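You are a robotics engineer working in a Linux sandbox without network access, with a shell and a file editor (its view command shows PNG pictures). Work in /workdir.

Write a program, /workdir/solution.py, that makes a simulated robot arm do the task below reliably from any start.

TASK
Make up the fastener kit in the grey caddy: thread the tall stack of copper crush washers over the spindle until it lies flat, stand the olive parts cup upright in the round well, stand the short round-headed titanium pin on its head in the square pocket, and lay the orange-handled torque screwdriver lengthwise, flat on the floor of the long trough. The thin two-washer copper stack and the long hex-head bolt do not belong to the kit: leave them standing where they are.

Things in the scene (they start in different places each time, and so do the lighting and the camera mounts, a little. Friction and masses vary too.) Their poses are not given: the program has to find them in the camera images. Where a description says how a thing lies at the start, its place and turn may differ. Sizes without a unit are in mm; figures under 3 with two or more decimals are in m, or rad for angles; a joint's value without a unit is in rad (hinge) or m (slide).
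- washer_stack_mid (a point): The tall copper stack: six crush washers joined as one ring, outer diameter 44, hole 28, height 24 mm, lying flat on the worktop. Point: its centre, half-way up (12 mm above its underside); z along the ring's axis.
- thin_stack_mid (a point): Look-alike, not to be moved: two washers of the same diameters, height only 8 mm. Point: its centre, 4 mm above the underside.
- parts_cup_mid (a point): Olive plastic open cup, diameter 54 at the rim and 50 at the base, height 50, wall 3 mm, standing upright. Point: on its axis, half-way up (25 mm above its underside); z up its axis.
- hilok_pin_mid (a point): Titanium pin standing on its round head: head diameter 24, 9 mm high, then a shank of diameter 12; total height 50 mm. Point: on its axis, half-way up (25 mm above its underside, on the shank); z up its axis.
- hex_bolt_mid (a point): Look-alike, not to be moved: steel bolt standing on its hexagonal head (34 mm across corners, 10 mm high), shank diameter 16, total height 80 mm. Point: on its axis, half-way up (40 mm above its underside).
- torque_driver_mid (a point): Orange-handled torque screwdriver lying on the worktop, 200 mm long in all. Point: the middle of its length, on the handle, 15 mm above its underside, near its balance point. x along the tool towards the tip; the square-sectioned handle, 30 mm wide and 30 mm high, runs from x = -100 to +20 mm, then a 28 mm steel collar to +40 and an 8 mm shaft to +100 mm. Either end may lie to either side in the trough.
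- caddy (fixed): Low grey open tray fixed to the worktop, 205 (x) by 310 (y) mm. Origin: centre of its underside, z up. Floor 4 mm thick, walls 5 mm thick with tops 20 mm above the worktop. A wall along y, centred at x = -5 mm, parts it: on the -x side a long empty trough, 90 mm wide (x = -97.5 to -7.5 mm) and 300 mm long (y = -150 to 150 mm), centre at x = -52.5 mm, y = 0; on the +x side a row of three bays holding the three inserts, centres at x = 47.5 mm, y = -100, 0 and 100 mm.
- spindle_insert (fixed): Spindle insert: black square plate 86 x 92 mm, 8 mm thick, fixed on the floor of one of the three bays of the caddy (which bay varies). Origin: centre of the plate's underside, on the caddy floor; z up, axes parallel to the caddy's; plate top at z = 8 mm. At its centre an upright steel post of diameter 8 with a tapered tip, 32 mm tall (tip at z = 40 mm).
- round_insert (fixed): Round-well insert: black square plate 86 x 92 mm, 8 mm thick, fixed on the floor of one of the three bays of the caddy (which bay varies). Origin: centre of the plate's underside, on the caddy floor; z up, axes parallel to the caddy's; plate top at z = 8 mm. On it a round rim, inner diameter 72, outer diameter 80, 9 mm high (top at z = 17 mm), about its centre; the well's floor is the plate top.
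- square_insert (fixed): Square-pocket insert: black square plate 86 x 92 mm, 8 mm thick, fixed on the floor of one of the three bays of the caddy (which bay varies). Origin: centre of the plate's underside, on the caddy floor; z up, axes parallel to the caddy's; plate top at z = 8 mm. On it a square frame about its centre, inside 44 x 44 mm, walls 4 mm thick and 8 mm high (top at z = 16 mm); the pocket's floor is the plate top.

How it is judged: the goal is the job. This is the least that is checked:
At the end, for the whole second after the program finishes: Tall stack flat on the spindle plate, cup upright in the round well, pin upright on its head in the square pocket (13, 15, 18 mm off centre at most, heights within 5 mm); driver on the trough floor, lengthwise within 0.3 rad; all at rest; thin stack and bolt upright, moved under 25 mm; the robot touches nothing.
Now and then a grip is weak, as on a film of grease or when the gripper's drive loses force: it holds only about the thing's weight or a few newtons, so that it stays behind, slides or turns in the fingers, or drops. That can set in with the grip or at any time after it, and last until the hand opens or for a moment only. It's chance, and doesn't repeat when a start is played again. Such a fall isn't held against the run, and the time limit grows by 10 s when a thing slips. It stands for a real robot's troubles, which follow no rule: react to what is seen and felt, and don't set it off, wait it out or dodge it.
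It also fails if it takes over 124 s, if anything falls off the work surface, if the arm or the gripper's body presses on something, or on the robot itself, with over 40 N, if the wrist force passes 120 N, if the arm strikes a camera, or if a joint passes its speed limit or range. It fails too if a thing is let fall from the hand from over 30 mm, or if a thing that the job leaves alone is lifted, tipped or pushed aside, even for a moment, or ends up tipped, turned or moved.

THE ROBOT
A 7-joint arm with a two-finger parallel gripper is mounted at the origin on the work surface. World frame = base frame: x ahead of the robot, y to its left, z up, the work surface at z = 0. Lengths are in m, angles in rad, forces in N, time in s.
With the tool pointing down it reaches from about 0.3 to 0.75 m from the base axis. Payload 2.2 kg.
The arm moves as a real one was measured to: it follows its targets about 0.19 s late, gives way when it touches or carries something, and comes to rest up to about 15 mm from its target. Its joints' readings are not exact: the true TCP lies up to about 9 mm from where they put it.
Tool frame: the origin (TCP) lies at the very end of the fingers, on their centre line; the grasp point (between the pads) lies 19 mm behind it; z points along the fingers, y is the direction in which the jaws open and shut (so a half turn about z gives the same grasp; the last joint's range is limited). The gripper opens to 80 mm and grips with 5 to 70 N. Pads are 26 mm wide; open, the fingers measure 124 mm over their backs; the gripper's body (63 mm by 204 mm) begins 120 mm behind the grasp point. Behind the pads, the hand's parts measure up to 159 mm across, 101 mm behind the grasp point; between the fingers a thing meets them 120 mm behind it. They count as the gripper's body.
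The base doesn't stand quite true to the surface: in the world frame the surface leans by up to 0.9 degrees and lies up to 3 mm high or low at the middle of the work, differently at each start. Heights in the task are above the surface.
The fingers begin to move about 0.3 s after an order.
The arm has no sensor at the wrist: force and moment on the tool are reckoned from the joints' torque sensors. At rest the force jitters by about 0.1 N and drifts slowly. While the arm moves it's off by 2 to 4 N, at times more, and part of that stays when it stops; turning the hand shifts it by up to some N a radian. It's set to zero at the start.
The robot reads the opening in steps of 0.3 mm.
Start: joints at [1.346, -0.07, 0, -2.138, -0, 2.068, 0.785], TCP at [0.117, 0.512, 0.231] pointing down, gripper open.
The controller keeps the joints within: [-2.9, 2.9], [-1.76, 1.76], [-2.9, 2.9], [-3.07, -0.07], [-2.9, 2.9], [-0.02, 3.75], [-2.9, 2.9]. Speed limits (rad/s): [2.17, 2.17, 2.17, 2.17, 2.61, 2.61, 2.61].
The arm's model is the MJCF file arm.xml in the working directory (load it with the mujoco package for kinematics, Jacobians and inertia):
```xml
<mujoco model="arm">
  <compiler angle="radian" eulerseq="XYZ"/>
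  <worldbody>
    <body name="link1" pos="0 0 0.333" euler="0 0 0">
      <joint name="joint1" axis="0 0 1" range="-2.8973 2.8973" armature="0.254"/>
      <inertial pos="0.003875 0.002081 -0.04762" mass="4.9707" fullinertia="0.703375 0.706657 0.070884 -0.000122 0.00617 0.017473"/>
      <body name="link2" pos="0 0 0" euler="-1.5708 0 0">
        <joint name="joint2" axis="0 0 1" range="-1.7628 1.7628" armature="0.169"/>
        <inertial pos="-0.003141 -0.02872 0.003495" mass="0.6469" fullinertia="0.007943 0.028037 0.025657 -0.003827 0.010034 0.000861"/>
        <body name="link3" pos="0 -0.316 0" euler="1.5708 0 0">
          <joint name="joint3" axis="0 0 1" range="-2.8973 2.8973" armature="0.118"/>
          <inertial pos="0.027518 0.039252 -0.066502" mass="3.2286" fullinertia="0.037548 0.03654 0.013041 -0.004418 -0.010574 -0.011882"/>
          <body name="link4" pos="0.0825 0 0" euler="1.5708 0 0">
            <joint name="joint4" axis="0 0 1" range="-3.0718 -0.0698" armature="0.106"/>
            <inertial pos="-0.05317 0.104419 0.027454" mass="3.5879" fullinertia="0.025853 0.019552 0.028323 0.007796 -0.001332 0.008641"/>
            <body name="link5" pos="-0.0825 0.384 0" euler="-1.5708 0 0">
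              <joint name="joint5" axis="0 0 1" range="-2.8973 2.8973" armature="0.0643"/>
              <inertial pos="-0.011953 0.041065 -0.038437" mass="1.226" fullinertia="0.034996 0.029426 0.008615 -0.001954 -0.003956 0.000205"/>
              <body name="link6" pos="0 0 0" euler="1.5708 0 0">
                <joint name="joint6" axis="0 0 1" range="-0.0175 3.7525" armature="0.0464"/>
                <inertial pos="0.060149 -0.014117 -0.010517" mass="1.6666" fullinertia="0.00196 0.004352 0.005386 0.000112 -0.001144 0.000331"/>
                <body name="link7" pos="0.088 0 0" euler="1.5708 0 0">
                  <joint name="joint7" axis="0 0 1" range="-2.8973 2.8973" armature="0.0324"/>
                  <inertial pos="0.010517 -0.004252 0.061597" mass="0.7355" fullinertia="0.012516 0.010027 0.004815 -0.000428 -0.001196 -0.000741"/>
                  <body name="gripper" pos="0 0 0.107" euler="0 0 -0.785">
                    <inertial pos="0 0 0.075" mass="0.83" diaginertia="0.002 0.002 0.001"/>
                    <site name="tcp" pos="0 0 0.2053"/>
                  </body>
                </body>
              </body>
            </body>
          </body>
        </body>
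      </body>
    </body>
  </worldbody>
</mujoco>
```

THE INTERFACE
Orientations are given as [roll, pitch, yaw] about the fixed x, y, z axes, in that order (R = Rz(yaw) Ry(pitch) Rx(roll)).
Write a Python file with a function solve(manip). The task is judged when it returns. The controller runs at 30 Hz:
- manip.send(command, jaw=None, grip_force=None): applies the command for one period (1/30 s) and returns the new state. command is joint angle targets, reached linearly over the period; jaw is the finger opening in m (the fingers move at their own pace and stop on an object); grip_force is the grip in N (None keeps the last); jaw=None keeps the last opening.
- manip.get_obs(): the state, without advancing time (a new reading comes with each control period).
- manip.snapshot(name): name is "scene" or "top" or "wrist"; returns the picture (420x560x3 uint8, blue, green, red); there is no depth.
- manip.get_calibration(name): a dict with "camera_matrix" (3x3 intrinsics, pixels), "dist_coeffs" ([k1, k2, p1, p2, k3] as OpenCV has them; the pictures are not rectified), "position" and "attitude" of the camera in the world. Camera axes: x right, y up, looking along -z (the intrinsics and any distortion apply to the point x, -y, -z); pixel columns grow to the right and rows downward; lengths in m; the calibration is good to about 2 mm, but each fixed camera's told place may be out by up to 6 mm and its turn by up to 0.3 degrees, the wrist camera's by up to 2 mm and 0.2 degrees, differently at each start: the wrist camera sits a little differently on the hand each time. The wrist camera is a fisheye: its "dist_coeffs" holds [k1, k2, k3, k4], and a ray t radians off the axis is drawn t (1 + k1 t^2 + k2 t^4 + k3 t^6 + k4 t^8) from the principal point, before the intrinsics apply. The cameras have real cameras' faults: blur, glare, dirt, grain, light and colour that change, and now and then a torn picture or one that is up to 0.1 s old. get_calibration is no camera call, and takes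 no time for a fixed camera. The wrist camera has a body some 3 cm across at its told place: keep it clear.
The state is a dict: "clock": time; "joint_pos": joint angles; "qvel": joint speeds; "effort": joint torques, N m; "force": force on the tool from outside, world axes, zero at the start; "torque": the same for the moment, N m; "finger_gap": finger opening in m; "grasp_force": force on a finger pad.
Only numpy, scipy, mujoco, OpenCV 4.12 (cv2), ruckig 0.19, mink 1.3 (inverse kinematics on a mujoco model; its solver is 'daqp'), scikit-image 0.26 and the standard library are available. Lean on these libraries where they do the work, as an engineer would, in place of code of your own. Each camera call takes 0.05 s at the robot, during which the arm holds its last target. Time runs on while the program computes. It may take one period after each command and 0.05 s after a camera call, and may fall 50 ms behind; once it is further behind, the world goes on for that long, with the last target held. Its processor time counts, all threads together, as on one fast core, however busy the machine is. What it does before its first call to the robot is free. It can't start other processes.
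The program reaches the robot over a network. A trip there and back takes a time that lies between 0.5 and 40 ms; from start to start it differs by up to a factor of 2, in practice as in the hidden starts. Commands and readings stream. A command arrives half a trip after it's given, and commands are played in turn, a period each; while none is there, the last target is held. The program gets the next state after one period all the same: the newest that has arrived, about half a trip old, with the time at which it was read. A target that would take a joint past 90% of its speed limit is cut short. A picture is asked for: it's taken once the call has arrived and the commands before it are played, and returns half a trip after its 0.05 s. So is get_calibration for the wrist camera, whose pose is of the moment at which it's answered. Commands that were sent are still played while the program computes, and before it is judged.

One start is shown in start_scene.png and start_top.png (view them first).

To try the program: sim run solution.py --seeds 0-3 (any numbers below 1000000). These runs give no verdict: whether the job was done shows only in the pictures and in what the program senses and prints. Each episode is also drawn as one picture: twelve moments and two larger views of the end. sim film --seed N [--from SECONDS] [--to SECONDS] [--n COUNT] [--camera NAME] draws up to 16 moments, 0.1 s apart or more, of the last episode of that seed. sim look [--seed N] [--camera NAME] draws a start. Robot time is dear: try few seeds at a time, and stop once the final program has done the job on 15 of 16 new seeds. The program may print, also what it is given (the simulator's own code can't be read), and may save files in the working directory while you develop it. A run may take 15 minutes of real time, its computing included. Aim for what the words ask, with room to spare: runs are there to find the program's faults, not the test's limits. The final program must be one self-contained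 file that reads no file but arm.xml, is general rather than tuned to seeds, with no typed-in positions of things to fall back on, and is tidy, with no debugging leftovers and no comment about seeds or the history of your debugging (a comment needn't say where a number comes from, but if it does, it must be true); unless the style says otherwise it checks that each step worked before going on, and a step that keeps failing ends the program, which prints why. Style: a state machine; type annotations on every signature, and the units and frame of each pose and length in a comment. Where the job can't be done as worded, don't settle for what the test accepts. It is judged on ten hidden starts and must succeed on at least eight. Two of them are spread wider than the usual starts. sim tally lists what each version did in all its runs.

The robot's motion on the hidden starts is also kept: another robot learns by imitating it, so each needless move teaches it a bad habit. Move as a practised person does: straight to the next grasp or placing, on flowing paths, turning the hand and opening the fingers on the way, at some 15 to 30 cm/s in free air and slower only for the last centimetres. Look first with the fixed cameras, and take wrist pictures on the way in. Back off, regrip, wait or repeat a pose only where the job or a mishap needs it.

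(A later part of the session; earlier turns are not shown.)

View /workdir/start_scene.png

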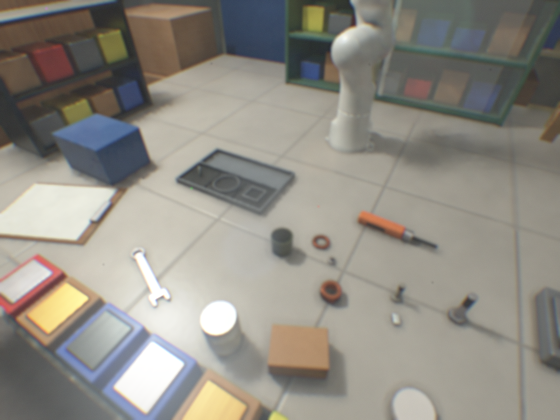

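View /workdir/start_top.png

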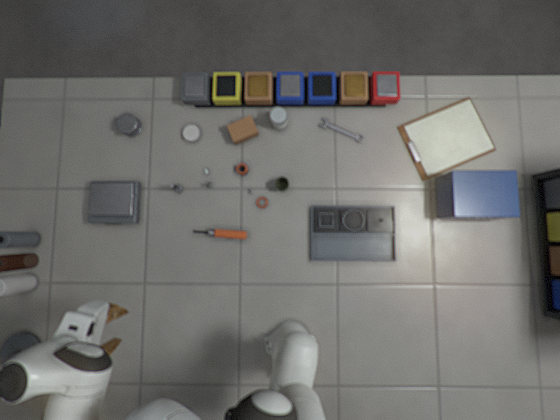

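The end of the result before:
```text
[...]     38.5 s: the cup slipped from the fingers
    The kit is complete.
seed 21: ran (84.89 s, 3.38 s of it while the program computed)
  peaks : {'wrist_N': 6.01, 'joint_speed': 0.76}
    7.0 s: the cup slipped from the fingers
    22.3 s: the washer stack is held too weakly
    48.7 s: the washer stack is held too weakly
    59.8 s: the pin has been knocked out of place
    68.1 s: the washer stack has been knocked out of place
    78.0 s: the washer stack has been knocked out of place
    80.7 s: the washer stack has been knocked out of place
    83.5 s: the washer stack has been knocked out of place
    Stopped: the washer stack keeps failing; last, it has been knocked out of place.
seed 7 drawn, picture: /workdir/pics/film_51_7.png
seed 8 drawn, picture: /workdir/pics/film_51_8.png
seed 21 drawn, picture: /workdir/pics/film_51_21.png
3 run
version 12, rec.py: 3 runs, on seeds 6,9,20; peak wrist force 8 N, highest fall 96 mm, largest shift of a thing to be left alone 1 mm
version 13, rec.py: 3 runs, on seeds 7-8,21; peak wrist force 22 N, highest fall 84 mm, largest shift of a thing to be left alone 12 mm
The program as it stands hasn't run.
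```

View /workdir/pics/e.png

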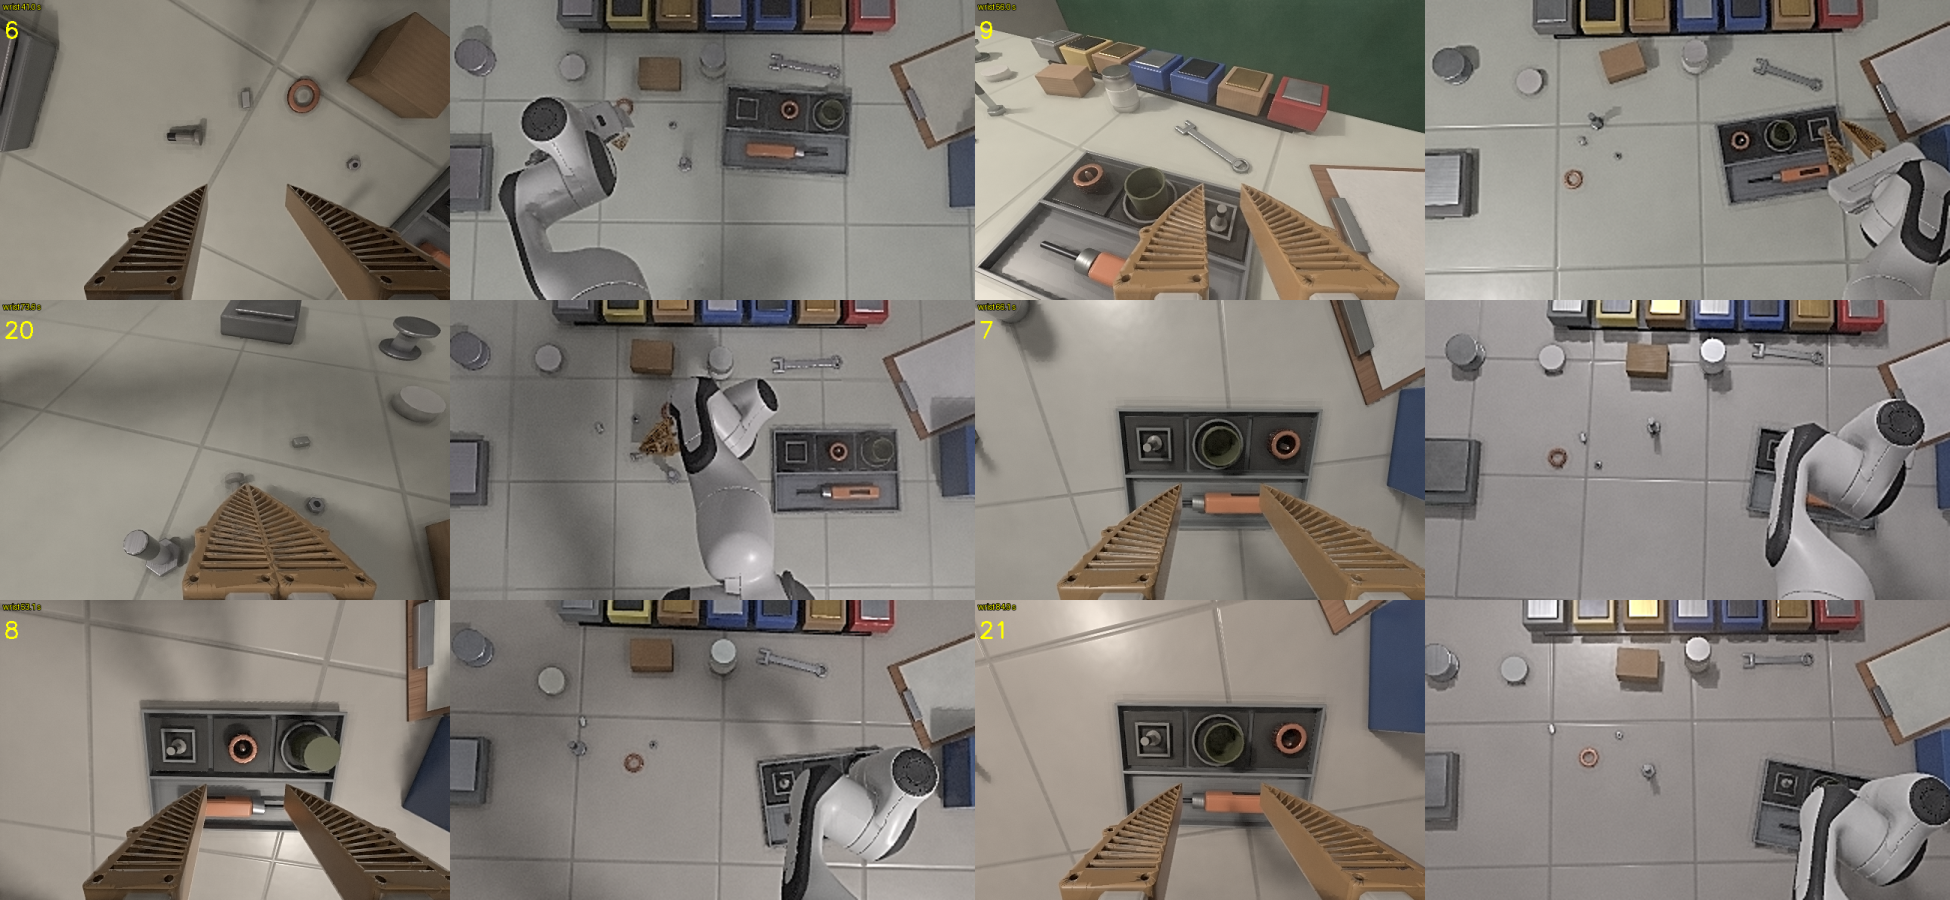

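```bash
cd /workdir && for s in 6 7 8 9 20 21; do cp data/r$s.pkl data/rj$s.pkl; done; python show.py 21 56 62 | cut -c1-140|head -20; python show.py 20 41 59 | cut -c1-140; cp pics/t.png pics/t1.png; cp pics/p.png pics/p1.png; python show.py 9 36 49 | cut -c1-140; python show.py 8 38 54 | cut -c1-140; python -c "
import cv2,numpy as np
cv2.imwrite('pics/t.png',np.vstack([cv2.imread('pics/t1.png'),cv2.imread('pics/t.png')]))"
```

View /workdir/pics/t.png

```text
56.2:check 56.7:choose 56.7:finish 59.8:search 61.3:choose 61.3:reach
56.68 check stack [ 442.8 -416.2   31.3] sc 0.63 1.00 tool [ 6.1  2.1 -0.8] [-95.    1.6 -31.2]
59.65 finish stack [ 441.  -431.4   30. ] sc 0.73 1.00 tool [ 51.5 103.1 110.4] [  3.   -3.7 -99.9]
59.65 finish cup [ 466. -328.   45.] sc 0.48 1.00 tool [55.9 -3.2 94.8] [  5.    1.9 -99.9]
59.65 finish pin [ 477.1 -230.9   49.7] sc 0.31 1.00 tool [  48.  -100.5   89.5] [ 18.6 -41.9 -88.9]
59.74 finish stack [ 440.8 -430.4   31.1] sc 0.72 1.00 tool [ 50.  103.8 109.3] [  5.1  -1.3 -99.9]
59.74 finish pin [ 477.7 -230.1   47. ] sc 0.36 1.00 tool [ 47.6 -99.7  92.4] [ 13.8 -44.7 -88.4]
59.84 finish pin [ 476.4 -232.5   42.7] sc 0.31 1.00 tool [ 46.1 -96.4  96.8] [ 12.9 -19.5 -97.2]
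60.84 search driver [ 369.7 -304.8   26.5] sc 0.82 0.50 tool [-66.4 103.9  83.8] [  2.3 -99.9   3.4]
60.84 search cup [ 471.1 -330.    46.8] sc 0.70 1.00 tool [ 38.  108.9  63.9] [  0.9  -5.8 -99.8]
60.84 search thin [570.8 266.4   4. ] sc 0.00 0.00 tool [  19.9 -495.6  104.8] [   0.3    0.3 -100. ]
60.84 search stack [ 440.9 -433.2   31.3] sc 0.61 0.83 tool [ 28.4 216.   79.7] [  4.   -5.8 -99.8]
60.84 search bolt [524. 118.  40.] sc 0.00 0.00 tool [   2.9 -340.8   69.2] [   0.3    0.3 -100. ]
60.84 search caddy [ 424.5 -314.2   11.7] sc 0.71 0.79 -0.212
60.84 search pin [ 504.7 -228.4   41.7] sc 0.39 0.80 tool [51.2  2.7 68.7] [-1.8 99.9 -2.8]
61.88 reach pin [ 493.2 -226.4   40.3] sc 0.73 1.00 tool [21.8  4.6 88.8] [  1.5  -2.9 -99.9]
42.8:choose 42.9:reach 44.5:grip 45.2:search 48.8:choose 49.0:reach 51.5:search 55.5:choose 55.6:reach 57.3:grip 58.0:search
43.62 reach pin [545.9 193.9  19.1] sc 0.34 1.00 tool [ 41.9  -7.1 103.5] [-99.5   9.7   0. ]
43.82 reach pin [544.5 194.9  18.8] sc 0.35 1.00 tool [ 2.1  1.6 98.5] [-99.    1.2 -13.7]
44.12 reach pin [542.9 197.1  18.6] sc 0.35 1.00 tool [-16.   -0.   55.1] [-96.6  -1.1 -26. ]
44.42 reach pin [542.  200.   19.3] sc 0.34 1.00 tool [-2.1 -1.1 20.3] [-96.4  -0.4 -26.4]
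46.98 search driver [ 452.6 -289.5   21.4] sc 0.00 0.00 tool [-411.2 -205.8   79.7] [96.9 24.1  5.1]
46.98 search cup [ 552.1 -391.2   45. ] sc 0.00 0.00 tool [-534.1 -134.8   53.6] [  6.    0.1 -99.8]
46.98 search thin [653.6 124.    4. ] sc 0.01 0.00 tool [-61.4  92.2 104.2] [   2.1   -0.1 -100. ]
46.98 search stack [ 551.8 -289.4   35.6] sc 0.00 0.00 tool [-435.6 -109.7   65. ] [  8.9   3.3 -99.5]
46.98 search bolt [503.2 120.2  46.8] sc 0.42 0.46 tool [-26.7 -54.5  62.1] [   2.1   -0.1 -100. ]
46.98 search caddy [ 506.2 -290.1    9.3] sc 0.00 0.00 0.006
46.98 search pin [543.8 196.8  27.8] sc 0.42 1.00 tool [37.   4.  82.4] [-99.6   6.7  -5.9]
50.49 reach pin [541.3 182.8  22.2] sc 0.20 0.88 tool [-58.1  -4.1  81.6] [-86.8   8.2 -48.9]
50.69 reach pin [549.7 188.7  23.2] sc 0.18 0.97 tool [-68.5   2.   70.6] [-78.3   7.6 -61.7]
50.89 reach pin [550.4 189.5  23. ] sc 0.18 0.97 tool [-66.    0.9  52.2] [-76.9   3.  -63.9]
51.09 reach pin [541.8 183.8  21. ] sc 0.26 0.59 tool [-49.1  -8.6  37.9] [-78.7  -1.3 -61.7]
51.29 reach pin [543.9 184.2  21. ] sc 0.18 0.90 tool [-32.4  -5.6  19.2] [-77.    3.  -63.7]
51.49 reach pin [548.9 189.3  22.3] sc 0.16 1.00 tool [-27.4   0.5  16.6] [-79.7  -1.1 -60.4]
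53.86 search driver [ 450.  -313.8   16.2] sc 0.38 0.63 tool [-268.2 -411.8   86.3] [74.1 67.   4.7]
53.86 search cup [ 552.1 -391.2   45. ] sc 0.00 0.00 tool [-394.  -389.8   55.7] [  5.    2.5 -99.8]
53.86 search thin [662.9 119.8   5.4] sc 0.71 1.00 tool [-96.7  39.6 102.2] [   1.8    0.3 -100. ]
53.86 search stack [ 551.8 -289.4   35.6] sc 0.00 0.00 tool [-319.5 -320.6   66.6] [  6.    6.8 -99.6]
53.86 search bolt [495.9 109.5  28.4] sc 0.48 1.00 tool [ 10.2 -89.4  80.2] [   2.3    0.3 -100. ]
53.86 search caddy [ 506.9 -292.5    8.2] sc 0.35 0.21 0.004
53.86 search pin [605.4 287.3  38.3] sc 0.31 1.00 tool [ 65.5 112.   72.2] [  4.4 -45.  -89.2]
56.27 reach pin [546.9 203.3  22.6] sc 0.30 1.00 tool [22.4  8.2 97.1] [-98.3 -14.1 -11.7]
56.48 reach pin [546.7 201.7  22.8] sc 0.35 1.00 tool [ 4.5  8.3 91.7] [-97.9  -3.4 -20.1]
56.67 reach pin [545.1 202.2  23.3] sc 0.33 1.00 tool [-7.3 11.9 70.7] [-96.6   3.3 -25.7]
56.98 reach pin [547.1 197.2  22.6] sc 0.35 1.00 tool [-14.1   1.7  29.9] [-95.6  -1.3 -29.4]
37.6:release 38.0:check 38.4:choose 38.6:reach 41.0:grip 41.8:search 44.4:choose 44.5:reach 46.9:grip 47.5:carry
36.18 carry driver [ 500.9 -208.6  106.1] sc 0.77 0.73 tool [ 6.   1.1 -3.1] [100.   -0.    1.9]
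36.18 carry caddy [ 558.8 -211.5    4.9] sc 0.59 0.65 0.133
36.48 carry driver [ 505.9 -217.    71.5] sc 0.77 0.73 tool [ 6.   1.1 -3. ] [100.  -0.   2.]
36.48 carry caddy [ 559.4 -211.1    5.7] sc 0.60 0.63 0.131
38.42 check driver [ 506.5 -216.9   20.6] sc 0.75 1.00 tool [ 7.9 -1.1  8.6] [100.    0.1   0.4]
40.25 reach pin [561.2  95.3  23.6] sc 0.49 1.00 tool [92.2 37.3 47.4] [ 76.7 -17.1 -61.9]
40.45 reach pin [561.3  98.8  22.7] sc 0.53 1.00 tool [68.  15.6 46.3] [ 73.  -12.  -67.3]
40.75 reach pin [559.8 101.7  20.5] sc 0.54 1.00 tool [39.3 -1.2 31.2] [ 72.8  -3.4 -68.4]
43.98 search driver [ 506.3 -218.    26.4] sc 0.64 0.66 tool [-176.  -243.6   88.1] [84.7 53.2 -1. ]
43.98 search cup [ 606.4 -205.9   38.2] sc 0.00 0.00 tool [-230.1 -158.5   76.7] [  -0.7    2.7 -100. ]
43.98 search thin [516.  319.2   4. ] sc 0.00 0.00 tool [234.5 103.6  99.5] [  -2.    -0.8 -100. ]
43.98 search stack [ 595.  -103.    27.3] sc 0.00 0.00 tool [-143.  -102.3   85.5] [  -2.3    1.9 -100. ]
43.98 search bolt [659.9 256.6  34.4] sc 0.56 1.00 tool [ 94.5 175.3  71.4] [  -1.5   -0.7 -100. ]
43.98 search caddy [ 560.8 -210.3    9. ] sc 0.65 0.26 0.134
43.98 search pin [537.   89.6  20.3] sc 0.30 1.00 tool [ 43.1 -25.4  88.1] [-2.  99.9 -3.7]
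45.83 reach pin [572.3  86.7   3. ] sc 0.53 1.00 tool [ 58.4   1.8 101.5] [ 94.5  -3.  -32.5]
46.02 reach pin [573.5  86.6   3.2] sc 0.57 1.00 tool [66.2  4.5 94.4] [ 88.5  -3.6 -46.4]
46.33 reach pin [575.8  85.1   4.4] sc 0.59 1.00 tool [54.5  4.1 61.9] [ 82.3  -2.7 -56.7]
46.62 reach pin [575.6  84.6   6.3] sc 0.59 1.00 tool [32.2 -1.  32.2] [ 81.5  -2.  -57.9]
38.5:search 39.8:choose 39.9:reach 42.5:grip 43.1:carry 48.8:release 49.1:check 49.6:choose 49.6:finish
38.37 carry cup [ 558.8 -325.   109.7] sc 0.50 0.86 tool [12.4 12.9 22.5] [-16.    0.  -98.7]
38.37 carry caddy [ 458.1 -261.2    3.1] sc 0.56 0.65 0.129
39.52 search driver [ 416.  -262.2   14.1] sc 0.58 0.64 tool [-85.4 -59.5  98.1] [ -2.9 100.   -0.4]
39.52 search thin [531.2 216.    4. ] sc 0.00 0.00 tool [  98.7 -515.6  108.2] [  -0.   -0. -100.]
39.52 search stack [ 502.1 -256.4   21.3] sc 0.65 0.94 tool [  0.5 -52.5  90.9] [  2.9  -2.3 -99.9]
39.52 search pin [ 489.4 -154.8   33.1] sc 0.59 1.00 tool [   2.9 -154.9   79.1] [   0.2   -2.8 -100. ]
39.52 search bolt [568. 352.  40.] sc 0.00 0.00 tool [ 155.1 -644.7   72.2] [  -0.   -0. -100.]
39.52 search caddy [ 457.5 -263.3    3.6] sc 0.67 0.83 0.133
39.52 search cup [ 695.9 -335.    32.8] sc 0.91 0.33 tool [180.7  53.6  79.4] [ 71.8 -69.6   1. ]
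41.43 reach cup [ 693.9 -331.8   22.1] sc 0.75 1.00 tool [-47.4  26.1  94.8] [-84.1  19.4 -50.5]
41.63 reach cup [ 694.2 -329.9   22. ] sc 0.75 1.00 tool [-66.3   5.8  78.3] [-82.2  10.5 -56. ]
41.93 reach cup [ 696.5 -329.4   21.5] sc 0.76 1.00 tool [-66.5  -5.5  48.8] [-79.8  -0.5 -60.2]
42.23 reach cup [ 698.5 -327.5   20.6] sc 0.73 1.00 tool [-34.1  -0.2  19.4] [-81.8   1.3 -57.6]
47.03 carry cup [ 539.9 -348.2  154.2] sc 0.52 0.72 tool [  0.1  -1.1 -16.1] [-77.4   0.  -63.3]
47.03 carry caddy [ 463.8 -266.     3.2] sc 0.61 0.52 0.147
47.22 carry cup [ 528.6 -349.   152.5] sc 0.54 0.72 tool [  0.2  -1.3 -16.9] [-77.    0.  -63.8]
47.22 carry caddy [ 461.8 -267.8    2.2] sc 0.60 0.50 0.153
47.52 carry cup [ 523.6 -351.9  136.1] sc 0.68 0.72 tool [  0.7  -1.8 -22. ] [-71.4   0.  -70. ]
47.52 carry caddy [ 465.  -264.3    4.5] sc 0.66 0.49 0.148
47.80 carry cup [ 527.4 -356.2  106.1] sc 0.77 0.71 tool [  1.4  -1.7 -24.1] [-70.5   0.  -71. ]
47.80 carry caddy [ 464.3 -262.5    4.5] sc 0.70 0.52 0.147
48.10 carry cup [ 528.5 -358.8   75.6] sc 0.61 0.71 tool [  2.7  -1.5 -26.2] [-70.5   0.  -70.9]
48.10 carry caddy [ 463.3 -261.9    4.6] sc 0.68 0.49 0.146
49.57 check cup [ 521.  -362.5   48.1] sc 0.38 1.00 tool [  1.7  -1.9 -11.5] [-84.8   6.5 -52.6]
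51.63 finish stack [ 501.4 -260.1   16.4] sc 0.74 1.00 tool [ 30.    5.8 122.9] [  6.8  -6.9 -99.5]
51.63 finish cup [ 531.1 -345.1   52.3] sc 0.40 1.00 tool [46.1 94.7 87.8] [ -1.8 -42.5 -90.5]
51.63 finish pin [ 489.8 -157.2   36. ] sc 0.69 1.00 tool [ 34.  -97.4 102.2] [   0.8    0.5 -100. ]
```

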